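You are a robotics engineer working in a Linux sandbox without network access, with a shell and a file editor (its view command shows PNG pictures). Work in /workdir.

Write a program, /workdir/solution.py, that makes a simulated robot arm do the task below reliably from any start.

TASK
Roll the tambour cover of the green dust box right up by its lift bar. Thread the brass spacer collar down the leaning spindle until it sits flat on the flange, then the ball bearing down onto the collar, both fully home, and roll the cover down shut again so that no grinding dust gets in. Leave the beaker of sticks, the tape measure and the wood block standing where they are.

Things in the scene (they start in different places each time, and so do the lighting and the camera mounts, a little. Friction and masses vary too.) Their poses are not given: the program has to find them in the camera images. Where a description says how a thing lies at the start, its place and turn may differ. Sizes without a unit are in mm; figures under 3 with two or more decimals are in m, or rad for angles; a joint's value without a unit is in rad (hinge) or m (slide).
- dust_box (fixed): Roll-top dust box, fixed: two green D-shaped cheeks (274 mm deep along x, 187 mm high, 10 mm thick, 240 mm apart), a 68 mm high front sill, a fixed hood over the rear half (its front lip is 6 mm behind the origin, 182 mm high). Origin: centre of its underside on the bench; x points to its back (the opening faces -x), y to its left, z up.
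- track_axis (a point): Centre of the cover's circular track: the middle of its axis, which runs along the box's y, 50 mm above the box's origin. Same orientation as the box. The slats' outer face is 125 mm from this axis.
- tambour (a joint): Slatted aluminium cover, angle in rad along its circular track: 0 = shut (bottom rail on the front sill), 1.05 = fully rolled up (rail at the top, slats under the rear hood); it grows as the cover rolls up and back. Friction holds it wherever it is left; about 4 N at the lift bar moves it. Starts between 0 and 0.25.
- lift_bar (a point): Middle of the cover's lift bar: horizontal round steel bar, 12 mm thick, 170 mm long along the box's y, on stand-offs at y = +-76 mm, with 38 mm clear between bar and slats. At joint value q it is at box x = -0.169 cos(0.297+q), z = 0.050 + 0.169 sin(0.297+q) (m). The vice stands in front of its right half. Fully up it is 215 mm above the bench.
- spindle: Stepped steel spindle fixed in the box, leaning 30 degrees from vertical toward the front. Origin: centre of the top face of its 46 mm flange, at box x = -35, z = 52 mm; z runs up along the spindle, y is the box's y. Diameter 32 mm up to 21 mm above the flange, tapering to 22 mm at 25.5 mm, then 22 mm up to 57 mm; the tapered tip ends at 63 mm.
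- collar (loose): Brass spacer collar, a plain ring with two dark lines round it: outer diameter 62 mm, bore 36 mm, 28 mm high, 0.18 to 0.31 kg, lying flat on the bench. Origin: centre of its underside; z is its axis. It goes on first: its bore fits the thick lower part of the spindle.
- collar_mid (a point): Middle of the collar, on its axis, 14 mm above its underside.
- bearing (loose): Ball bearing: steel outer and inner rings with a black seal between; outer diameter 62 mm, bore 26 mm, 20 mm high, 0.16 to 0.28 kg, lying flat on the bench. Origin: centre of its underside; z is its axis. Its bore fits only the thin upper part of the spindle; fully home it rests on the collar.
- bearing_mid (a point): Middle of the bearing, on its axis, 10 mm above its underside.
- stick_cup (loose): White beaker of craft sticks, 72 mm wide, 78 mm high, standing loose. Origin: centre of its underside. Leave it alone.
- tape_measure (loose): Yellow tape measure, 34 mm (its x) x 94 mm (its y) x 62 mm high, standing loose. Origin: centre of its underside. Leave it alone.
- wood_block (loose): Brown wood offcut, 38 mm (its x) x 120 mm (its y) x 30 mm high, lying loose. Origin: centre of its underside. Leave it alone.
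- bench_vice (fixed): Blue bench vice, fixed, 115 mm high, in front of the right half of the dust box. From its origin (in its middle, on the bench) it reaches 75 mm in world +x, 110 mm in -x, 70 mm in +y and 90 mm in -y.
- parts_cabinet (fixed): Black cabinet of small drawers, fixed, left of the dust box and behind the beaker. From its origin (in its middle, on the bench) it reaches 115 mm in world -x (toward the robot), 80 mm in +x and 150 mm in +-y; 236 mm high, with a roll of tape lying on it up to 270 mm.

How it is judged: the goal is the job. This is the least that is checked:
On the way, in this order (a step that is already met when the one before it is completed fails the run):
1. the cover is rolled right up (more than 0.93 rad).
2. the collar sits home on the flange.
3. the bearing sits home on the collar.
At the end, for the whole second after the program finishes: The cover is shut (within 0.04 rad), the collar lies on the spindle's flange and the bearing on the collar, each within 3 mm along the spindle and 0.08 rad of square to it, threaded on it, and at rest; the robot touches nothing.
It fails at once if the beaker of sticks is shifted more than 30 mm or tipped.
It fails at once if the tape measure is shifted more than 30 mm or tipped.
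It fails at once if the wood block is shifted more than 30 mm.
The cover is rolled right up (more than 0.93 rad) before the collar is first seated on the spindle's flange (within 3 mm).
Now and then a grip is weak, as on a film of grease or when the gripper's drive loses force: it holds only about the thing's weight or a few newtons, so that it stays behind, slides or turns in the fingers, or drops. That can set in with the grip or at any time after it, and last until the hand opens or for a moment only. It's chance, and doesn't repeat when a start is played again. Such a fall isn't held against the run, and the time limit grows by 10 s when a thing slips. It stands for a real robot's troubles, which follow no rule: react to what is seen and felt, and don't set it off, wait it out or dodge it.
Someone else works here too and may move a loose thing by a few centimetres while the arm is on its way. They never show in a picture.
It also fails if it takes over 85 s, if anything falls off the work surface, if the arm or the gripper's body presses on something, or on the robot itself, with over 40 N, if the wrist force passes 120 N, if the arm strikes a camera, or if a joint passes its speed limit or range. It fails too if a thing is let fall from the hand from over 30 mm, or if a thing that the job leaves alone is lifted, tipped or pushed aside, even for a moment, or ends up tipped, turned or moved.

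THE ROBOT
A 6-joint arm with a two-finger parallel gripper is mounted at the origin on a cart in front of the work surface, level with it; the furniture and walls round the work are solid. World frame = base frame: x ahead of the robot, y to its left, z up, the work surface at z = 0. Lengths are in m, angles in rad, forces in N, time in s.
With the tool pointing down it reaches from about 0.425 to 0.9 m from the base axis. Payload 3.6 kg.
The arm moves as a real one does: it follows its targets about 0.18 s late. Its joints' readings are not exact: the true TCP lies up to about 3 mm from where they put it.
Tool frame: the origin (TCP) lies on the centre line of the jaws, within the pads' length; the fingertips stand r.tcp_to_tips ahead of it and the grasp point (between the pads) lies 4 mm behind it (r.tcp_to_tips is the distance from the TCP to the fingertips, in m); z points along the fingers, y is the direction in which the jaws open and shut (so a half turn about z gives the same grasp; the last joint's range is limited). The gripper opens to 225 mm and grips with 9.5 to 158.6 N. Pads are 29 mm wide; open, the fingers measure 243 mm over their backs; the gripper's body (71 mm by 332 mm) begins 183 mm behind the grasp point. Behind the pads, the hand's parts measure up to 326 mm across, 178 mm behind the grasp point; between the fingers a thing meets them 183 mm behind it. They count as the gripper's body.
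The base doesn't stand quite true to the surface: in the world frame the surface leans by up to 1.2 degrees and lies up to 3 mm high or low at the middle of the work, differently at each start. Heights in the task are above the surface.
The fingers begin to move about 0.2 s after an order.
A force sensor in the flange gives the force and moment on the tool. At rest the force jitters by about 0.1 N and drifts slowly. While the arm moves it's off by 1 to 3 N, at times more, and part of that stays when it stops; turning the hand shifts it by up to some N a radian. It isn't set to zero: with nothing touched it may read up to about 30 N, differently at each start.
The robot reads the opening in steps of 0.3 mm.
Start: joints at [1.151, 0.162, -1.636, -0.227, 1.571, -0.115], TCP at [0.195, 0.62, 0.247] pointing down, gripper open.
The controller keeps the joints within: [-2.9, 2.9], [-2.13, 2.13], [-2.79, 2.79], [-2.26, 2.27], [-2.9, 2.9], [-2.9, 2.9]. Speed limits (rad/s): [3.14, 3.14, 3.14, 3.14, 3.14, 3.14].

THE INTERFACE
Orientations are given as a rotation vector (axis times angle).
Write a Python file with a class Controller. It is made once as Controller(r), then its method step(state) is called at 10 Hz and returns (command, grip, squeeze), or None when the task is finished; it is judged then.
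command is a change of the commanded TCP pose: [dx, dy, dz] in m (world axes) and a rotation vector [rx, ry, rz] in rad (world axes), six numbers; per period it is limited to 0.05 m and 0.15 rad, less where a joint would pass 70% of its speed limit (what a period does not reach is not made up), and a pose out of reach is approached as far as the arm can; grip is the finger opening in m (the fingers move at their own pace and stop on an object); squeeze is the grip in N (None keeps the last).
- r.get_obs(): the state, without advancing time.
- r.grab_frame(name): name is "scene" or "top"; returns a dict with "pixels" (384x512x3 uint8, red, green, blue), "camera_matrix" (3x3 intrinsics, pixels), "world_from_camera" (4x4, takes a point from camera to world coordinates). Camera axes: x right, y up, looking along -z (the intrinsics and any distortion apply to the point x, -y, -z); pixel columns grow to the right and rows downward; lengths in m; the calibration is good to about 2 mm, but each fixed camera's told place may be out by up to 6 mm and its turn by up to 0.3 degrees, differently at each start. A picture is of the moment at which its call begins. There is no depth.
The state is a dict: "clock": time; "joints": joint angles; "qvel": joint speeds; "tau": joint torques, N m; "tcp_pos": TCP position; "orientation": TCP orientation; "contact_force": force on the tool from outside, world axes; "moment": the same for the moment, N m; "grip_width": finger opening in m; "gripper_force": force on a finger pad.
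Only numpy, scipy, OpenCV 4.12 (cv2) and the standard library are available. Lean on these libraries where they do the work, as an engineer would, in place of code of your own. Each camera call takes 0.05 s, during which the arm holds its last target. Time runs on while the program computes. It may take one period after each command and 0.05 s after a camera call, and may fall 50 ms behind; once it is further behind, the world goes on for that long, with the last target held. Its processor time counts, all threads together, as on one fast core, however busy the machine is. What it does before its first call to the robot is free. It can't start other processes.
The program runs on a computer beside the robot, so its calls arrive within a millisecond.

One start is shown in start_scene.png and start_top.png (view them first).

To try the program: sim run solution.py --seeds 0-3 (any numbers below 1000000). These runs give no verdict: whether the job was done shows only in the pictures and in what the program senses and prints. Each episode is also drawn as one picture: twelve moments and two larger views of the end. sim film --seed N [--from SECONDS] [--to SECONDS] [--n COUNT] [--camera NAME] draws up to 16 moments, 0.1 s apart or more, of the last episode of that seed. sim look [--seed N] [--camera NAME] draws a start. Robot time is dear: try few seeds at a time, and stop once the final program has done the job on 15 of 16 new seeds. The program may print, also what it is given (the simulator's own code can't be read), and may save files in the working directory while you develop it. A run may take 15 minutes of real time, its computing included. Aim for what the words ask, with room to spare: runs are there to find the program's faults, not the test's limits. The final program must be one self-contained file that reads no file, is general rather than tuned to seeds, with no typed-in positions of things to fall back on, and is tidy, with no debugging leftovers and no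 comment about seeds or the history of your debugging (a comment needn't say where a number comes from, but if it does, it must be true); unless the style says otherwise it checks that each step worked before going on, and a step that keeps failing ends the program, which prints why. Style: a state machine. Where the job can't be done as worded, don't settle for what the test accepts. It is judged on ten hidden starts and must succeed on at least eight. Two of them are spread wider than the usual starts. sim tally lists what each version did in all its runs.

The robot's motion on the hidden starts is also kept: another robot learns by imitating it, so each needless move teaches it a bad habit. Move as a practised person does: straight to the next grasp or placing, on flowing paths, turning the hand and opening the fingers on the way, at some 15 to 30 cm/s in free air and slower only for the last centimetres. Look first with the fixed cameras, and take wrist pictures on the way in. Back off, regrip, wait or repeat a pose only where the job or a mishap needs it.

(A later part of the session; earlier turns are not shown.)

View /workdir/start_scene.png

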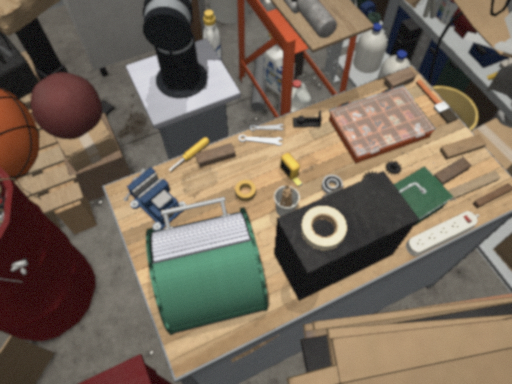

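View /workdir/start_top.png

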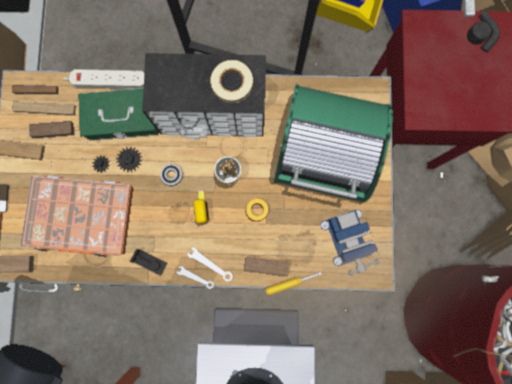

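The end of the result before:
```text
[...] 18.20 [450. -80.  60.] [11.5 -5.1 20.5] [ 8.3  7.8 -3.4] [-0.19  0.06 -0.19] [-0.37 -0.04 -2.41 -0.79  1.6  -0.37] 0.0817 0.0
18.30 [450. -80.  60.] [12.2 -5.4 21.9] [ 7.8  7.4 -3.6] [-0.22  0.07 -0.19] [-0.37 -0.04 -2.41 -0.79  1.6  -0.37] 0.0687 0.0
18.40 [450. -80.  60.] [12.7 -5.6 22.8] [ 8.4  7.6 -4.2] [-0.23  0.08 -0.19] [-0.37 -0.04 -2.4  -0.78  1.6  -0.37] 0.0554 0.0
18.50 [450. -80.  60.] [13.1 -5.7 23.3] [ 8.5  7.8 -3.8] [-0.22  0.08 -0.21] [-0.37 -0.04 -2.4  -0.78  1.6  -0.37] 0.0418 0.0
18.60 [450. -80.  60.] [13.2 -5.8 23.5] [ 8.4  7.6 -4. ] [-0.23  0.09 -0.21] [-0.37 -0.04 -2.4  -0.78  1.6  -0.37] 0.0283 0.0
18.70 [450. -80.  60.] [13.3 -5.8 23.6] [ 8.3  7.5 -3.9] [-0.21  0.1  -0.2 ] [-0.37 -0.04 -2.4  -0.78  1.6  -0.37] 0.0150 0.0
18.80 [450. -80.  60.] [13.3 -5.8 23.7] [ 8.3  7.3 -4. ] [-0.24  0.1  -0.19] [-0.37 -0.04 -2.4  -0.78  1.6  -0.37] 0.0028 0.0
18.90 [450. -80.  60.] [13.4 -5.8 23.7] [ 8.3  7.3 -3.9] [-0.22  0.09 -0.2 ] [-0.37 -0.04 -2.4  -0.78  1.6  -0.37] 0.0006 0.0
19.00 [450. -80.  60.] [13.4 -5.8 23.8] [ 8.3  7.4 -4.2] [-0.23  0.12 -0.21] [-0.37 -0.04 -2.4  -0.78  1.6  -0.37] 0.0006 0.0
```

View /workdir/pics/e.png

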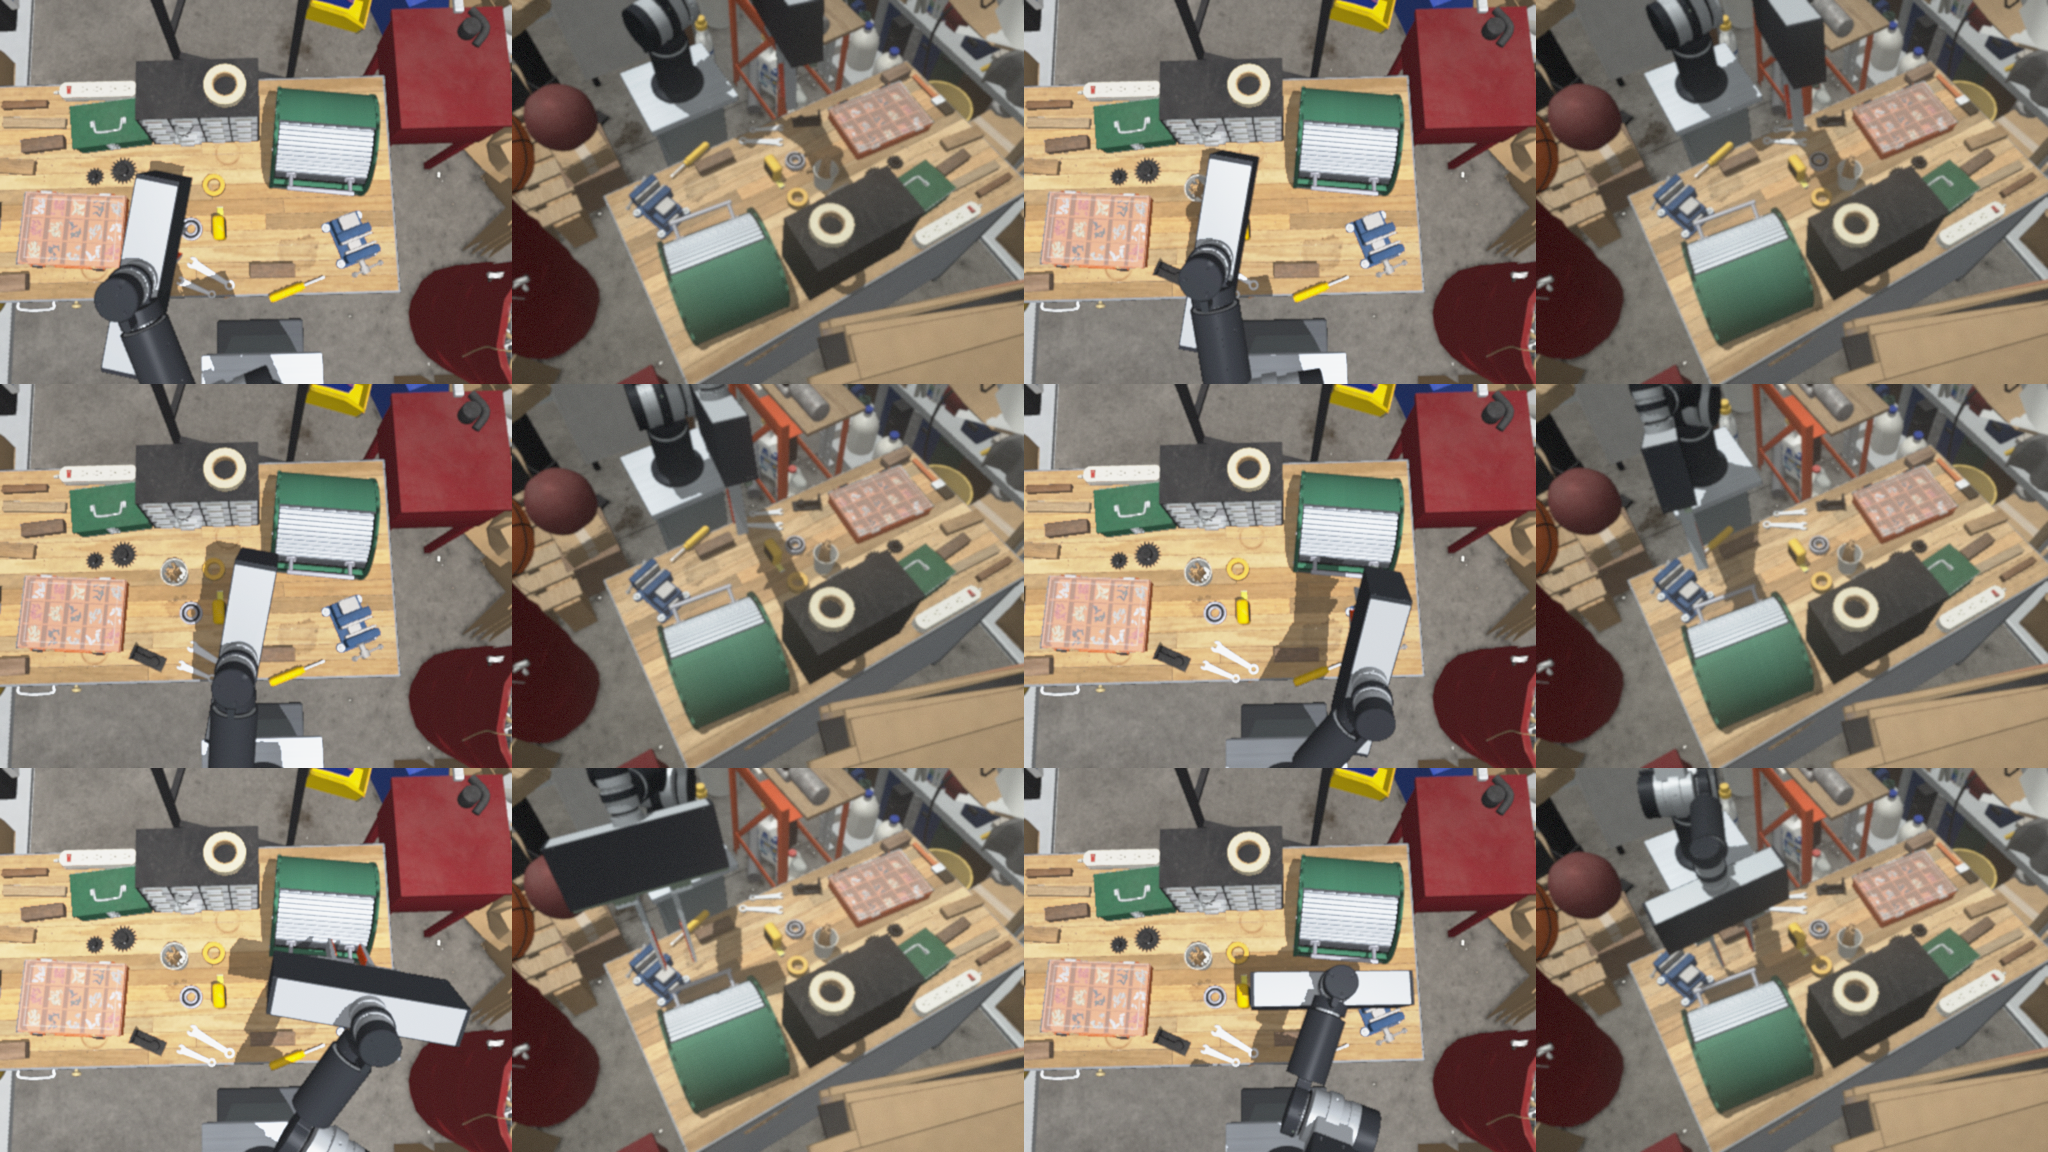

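```bash
cd /workdir; cat > dev/kin.py <<'E'
import pickle,numpy as np,itertools
from scipy.spatial.transform import Rotation as R
np.set_printoptions(precision=4,suppress=True,linewidth=200)
log,pics=pickle.load(open('/workdir/data/explore.pkl','rb'))
q=np.array([l[0]['joints'] for l in log]);P=np.array([l[0]['tcp_pos'] for l in log]);O=R.from_rotvec([l[0]['orientation'] for l in log])
ax=[np.array(a,float)*s for a in np.eye(3) for s in (1,-1)]
best=[]
for a2,a3,a4 in itertools.product(ax[2:4],repeat=3):
  for a5,a6 in itertools.product(ax,repeat=2):
    A=[ax[4],a2,a3,a4,a5,a6];M=R.identity(len(q))
    for i in range(6): M=M*R.from_rotvec(q[:,i:i+1]*A[i])
    E=M.inv()*O; best.append(((E*E.mean().inv()).magnitude().max(),A,E.mean()))
best.sort(key=lambda b:b[0]); e,A,E=best[0]; print(e,best[1][0],np.array(A),E.as_matrix())
M=R.identity(len(q));Ms=[]
for i in range(6): M=M*R.from_rotvec(q[:,i:i+1]*A[i]); Ms.append(M.as_matrix())
cols={'z0':np.tile([0,0,1.],(len(q),1)),'x1':Ms[0][:,:,0],'y1':Ms[0][:,:,1]}
for i in (1,2,3): cols['x%d'%(i+1)]=Ms[i][:,:,0]; cols['z%d'%(i+1)]=Ms[i][:,:,2]
cols['x5']=Ms[4][:,:,0];cols['tool']=O.as_matrix()[:,:,2]
B=np.stack([c.ravel() for c in cols.values()],1); x=np.linalg.lstsq(B,P.ravel(),rcond=None)[0]
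print(dict(zip(cols,np.round(x,4))),np.abs(B@x-P.ravel()).max())
import cv2
ims=[cv2.resize(pics[i][3]['pixels'][y:y+190,x:x+230,::-1],None,fx=4,fy=4,interpolation=cv2.INTER_CUBIC) for i,x,y in ((12,250,130),(13,20,20),(14,200,140),(15,70,60))]
cv2.imwrite('/workdir/pics/e.png',np.vstack([np.hstack(ims[:2]),np.hstack(ims[2:])]))
E
python3 dev/kin.py
```

View /workdir/pics/e.png

View /workdir/pics/film_25_14.png

```text
1.189286740512138e-15 0.3201201471526964 [[ 0.  0.  1.]
 [ 0.  1.  0.]
 [-0. -1. -0.]
 [ 0.  1.  0.]
 [ 0.  0.  1.]
 [-0. -1. -0.]] [[ 0. -1. -0.]
 [ 0.  0. -1.]
 [ 1.  0.  0.]]
{'z0': np.float64(0.2799), 'x1': np.float64(-0.0), 'y1': np.float64(0.0748), 'x2': np.float64(0.0), 'z2': np.float64(0.4294), 'x3': np.float64(0.0), 'z3': np.float64(0.3445), 'x4': np.float64(0.0), 'z4': np.float64(0.2409), 'x5': np.float64(-0.0), 'tool': np.float64(0.3798)} 8.049116928532385e-16
```

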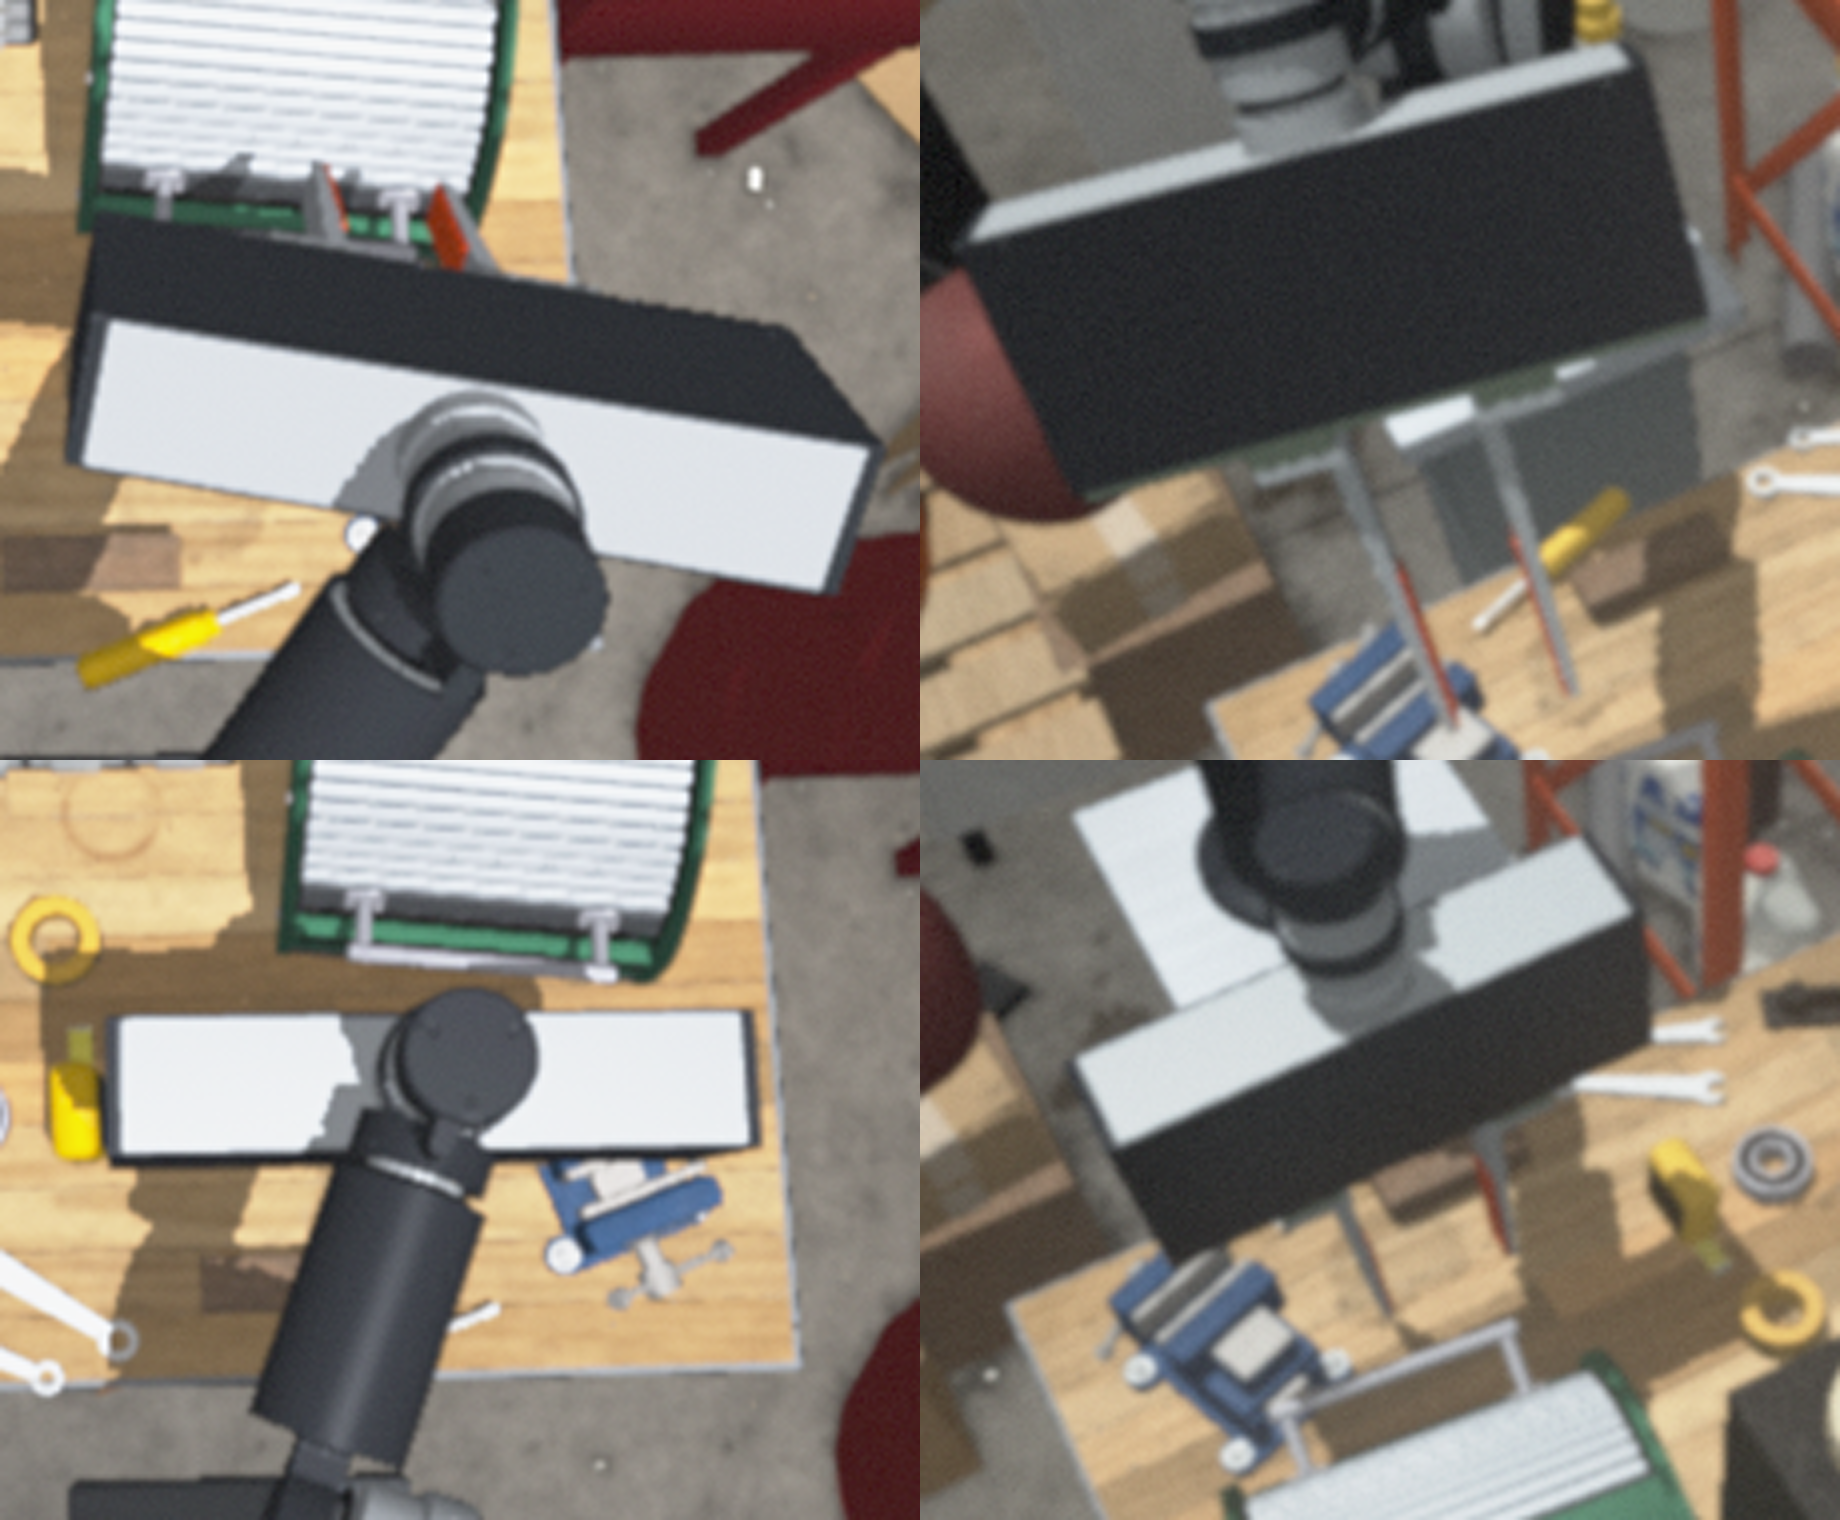

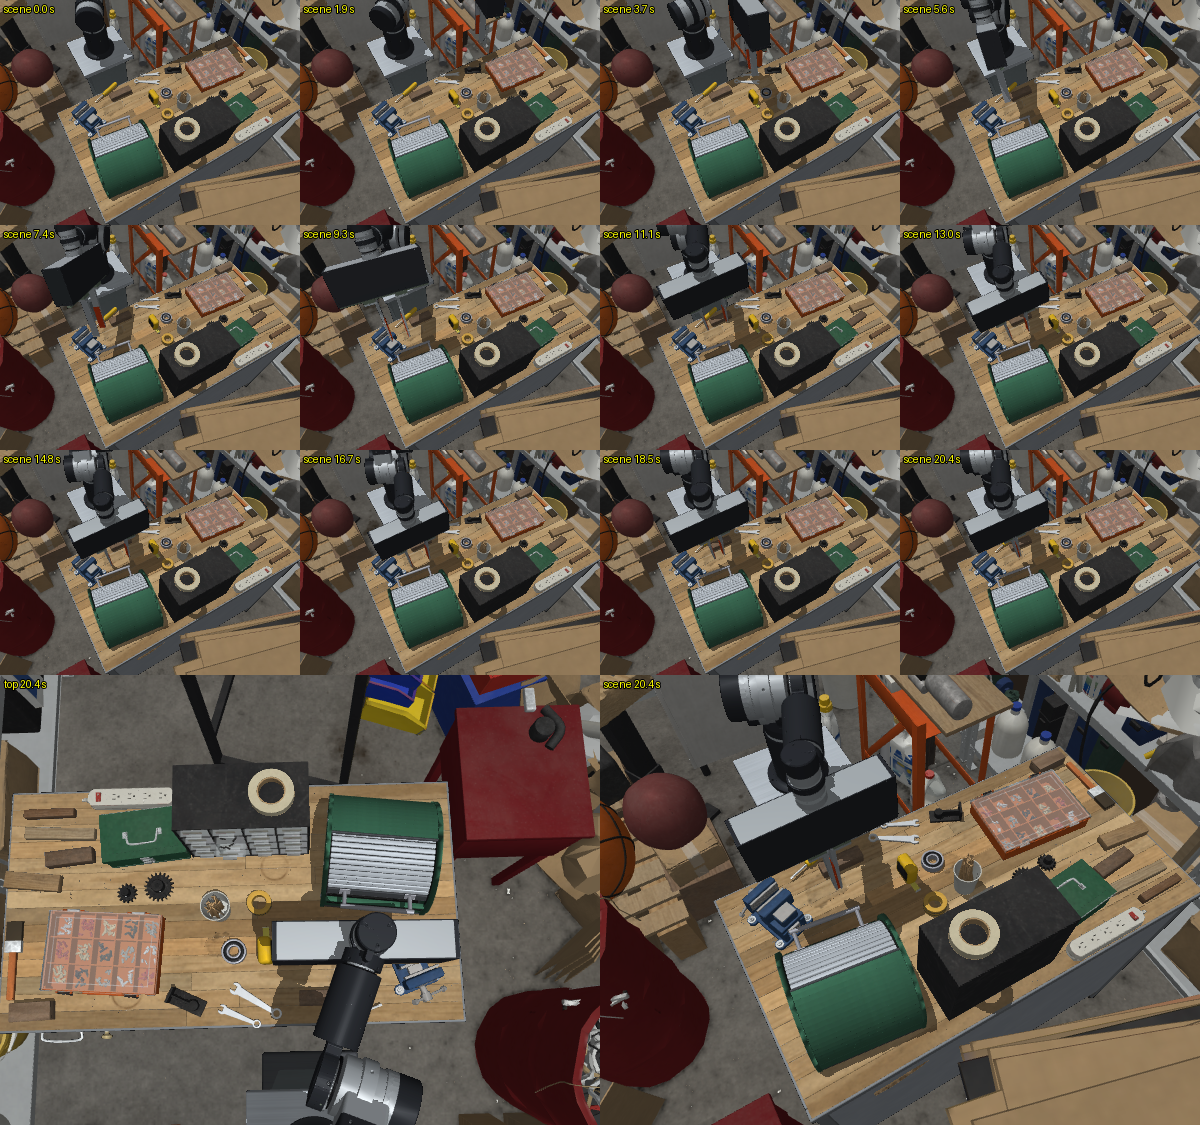

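```bash
cd /workdir; cat > dev/p0.py <<'E'
import pickle,numpy as np,cv2
from scipy.optimize import least_squares
from scipy.spatial.transform import Rotation as R
def proj(f,P):
    T=f['world_from_camera'];K=f['camera_matrix'];c=(P-T[:3,3])@T[:3,:3]*[1,-1,-1]
    return c[...,:2]/c[...,2:]*K[0,0]+K[:2,2]
def arc(r,y,a0,a1,n=30):
    a=np.linspace(a0,a1,n);return np.c_[-r*np.cos(a),np.full(n,y),.05+r*np.sin(a)]
def D(y): return np.r_[[[-.137,y,0]],arc(.137,y,0,np.pi),[[.137,y,0]]]
H=np.r_[D(.13),D(-.13)]
def W(p,P): return R.from_rotvec([0,0,p[2]]).apply(P)+[p[0],p[1],0]
a=np.linspace(0,2*np.pi,48,endpoint=False);U=np.c_[np.cos(a),np.sin(a)]
ims=[]
for s in range(24):
    d=pickle.load(open(f'data/s{s}.pkl','rb')); out=[]
    for c in ('top','scene'):
        f=d[c][0];im=cv2.GaussianBlur(f['pixels'],(0,0),.7).astype(float)
        m=((im[...,1]-im[...,0]>.2*im[...,1]+3)&(im[...,1]>im[...,2]+2)).astype(np.uint8)
        n,l,st,_=cv2.connectedComponentsWithStats(cv2.morphologyEx(m,cv2.MORPH_CLOSE,np.ones((3,3))));k=1+st[1:,4].argmax()
        pts=np.argwhere(l==k)[:,::-1];h=(pts@U.T).max(0)
        r=least_squares(lambda p:(proj(f,W(p,H))@U.T).max(0)-h,[.7,-.2,0],loss='soft_l1')
        out+=[np.round(r.x,3),round(np.abs(r.fun).mean(),2),np.sort(st[1:,4])[-2:]]
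        if s in (0,14,23):
            c0=(pts.min(0)+pts.max(0))//2-70;Z=6
            v=cv2.resize(f['pixels'][c0[1]:c0[1]+140,c0[0]:c0[0]+140,::-1],None,fx=Z,fy=Z,interpolation=cv2.INTER_CUBIC)
            for L in (D(.13),D(-.13),arc(.125,.12,.2,1.6),arc(.125,-.12,.2,1.6),np.array([[.006,-.12,.182],[.006,.12,.182]]),np.array([[-.137,-.12,.068],[-.137,.12,.068]])):
                cv2.polylines(v,[np.int32((proj(f,W(r.x,L))-c0+.5)*Z)],False,(0,0,255),1)
            ims.append(v)
    print(s,*out)
cv2.imwrite('pics/e.png',np.vstack([np.hstack(ims[0::2]),np.hstack(ims[1::2])]))
d=pickle.load(open('data/s3.pkl','rb'))
for c in ('top','scene'): print(c,'noise',np.std(d[c][0]['pixels'].astype(float)-d[c][1]['pixels'])/1.41)
# straightness of the bench's front edge
im=d['top'][0]['pixels'].astype(float);g=cv2.GaussianBlur(im[...,0]-im[...,2],(0,0),1);g=-np.gradient(g,axis=0)
xs=np.arange(40,390);ys=[]
for x in xs:
    k=275+g[275:305,x].argmax();a,b,c=g[k-1:k+2,x];ys.append(k+.5*(a-c)/(a-2*b+c))
r=least_squares(lambda p:np.polyval(p,(xs-215)/175)-ys,[0,0,285],loss='cauchy',f_scale=.2);print(r.x)
E
python3 dev/p0.py
```

View /workdir/pics/e.png

```text
0 [ 0.712 -0.177 -0.314] 1.99 [2959 3821] [ 0.692 -0.169 -0.337] 9.69 [1200 7509]
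1 [ 0.702 -0.139 -0.121] 2.21 [2962 4022] [ 0.705 -0.143 -0.093] 2.75 [1213 7657]
2 [ 0.703 -0.181 -0.311] 2.03 [2831 3746] [ 0.692 -0.173 -0.303] 2.81 [1204 7688]
3 [ 0.694 -0.189 -0.155] 2.33 [2841 3839] [ 0.69  -0.183 -0.18 ] 2.85 [1209 7709]
4 [ 0.713 -0.168 -0.303] 2.46 [2927 3789] [ 0.706 -0.168 -0.306] 9.09 [1159 7229]
5 [ 0.712 -0.156 -0.288] 2.65 [2761 3604] [ 0.711 -0.156 -0.249] 2.64 [1260 7949]
6 [ 0.744 -0.189 -0.251] 14.63 [2530 3234] [ 0.702 -0.176 -0.224] 4.52 [1152 7374]
7 [ 0.713 -0.152 -0.28 ] 2.37 [3010 3851] [ 0.695 -0.141 -0.317] 9.61 [ 563 7344]
8 [ 0.703 -0.149 -0.159] 6.16 [2903 3483] [ 0.695 -0.14  -0.169] 10.45 [ 891 6752]
9 [ 0.725 -0.178 -0.129] 2.31 [2768 3692] [ 0.708 -0.173 -0.136] 3.01 [1325 7884]
10 [ 0.723 -0.185 -0.301] 5.8 [2672 3430] [ 0.717 -0.176 -0.296] 9.61 [1215 7753]
11 [ 0.686 -0.171 -0.304] 2.3 [2932 3856] [ 0.683 -0.172 -0.314] 2.4 [1246 7601]
12 [ 0.701 -0.148 -0.271] 2.1 [2776 3730] [ 0.696 -0.149 -0.275] 2.32 [1230 7547]
13 [ 0.736 -0.156 -0.288] 10.39 [2664 3547] [ 0.712 -0.148 -0.266] 2.18 [1274 7955]
14 [ 0.716 -0.17  -0.133] 2.19 [2880 3766] [ 0.694 -0.157 -0.217] 15.36 [1059 6573]
15 [ 0.777 -0.164 -0.158] 15.11 [2412 3338] [ 0.705 -0.151 -0.318] 2.89 [1243 7885]
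16 [ 0.708 -0.178 -0.252] 1.95 [2788 3691] [ 0.705 -0.165 -0.237] 2.74 [1147 7513]
17 [ 0.748 -0.192 -0.438] 19.15 [2695 3258] [ 0.711 -0.185 -0.233] 2.93 [1153 7719]
18 [ 0.705 -0.154 -0.293] 2.39 [2749 3619] [ 0.693 -0.153 -0.322] 9.58 [1060 7095]
19 [ 0.71  -0.143 -0.3  ] 5.87 [2497 3492] [ 0.691 -0.147 -0.3  ] 2.34 [1155 7652]
20 [ 0.706 -0.177 -0.152] 7.9 [2911 3508] [ 0.693 -0.17  -0.202] 1.91 [1220 7930]
21 [ 0.723 -0.161 -0.291] 6.72 [2434 3492] [ 0.709 -0.16  -0.304] 1.92 [1234 7520]
22 [ 0.701 -0.188 -0.13 ] 2.61 [2738 3762] [ 0.677 -0.182 -0.141] 11.17 [ 311 6613]
23 [ 0.712 -0.167 -0.298] 1.6 [2873 3722] [ 0.703 -0.158 -0.296] 2.08 [1065 7774]
top noise 1.3343504178186518
scene noise 2.0048825116989097
[-6.33391647e-02 -2.30313697e+00  2.82869888e+02]
```

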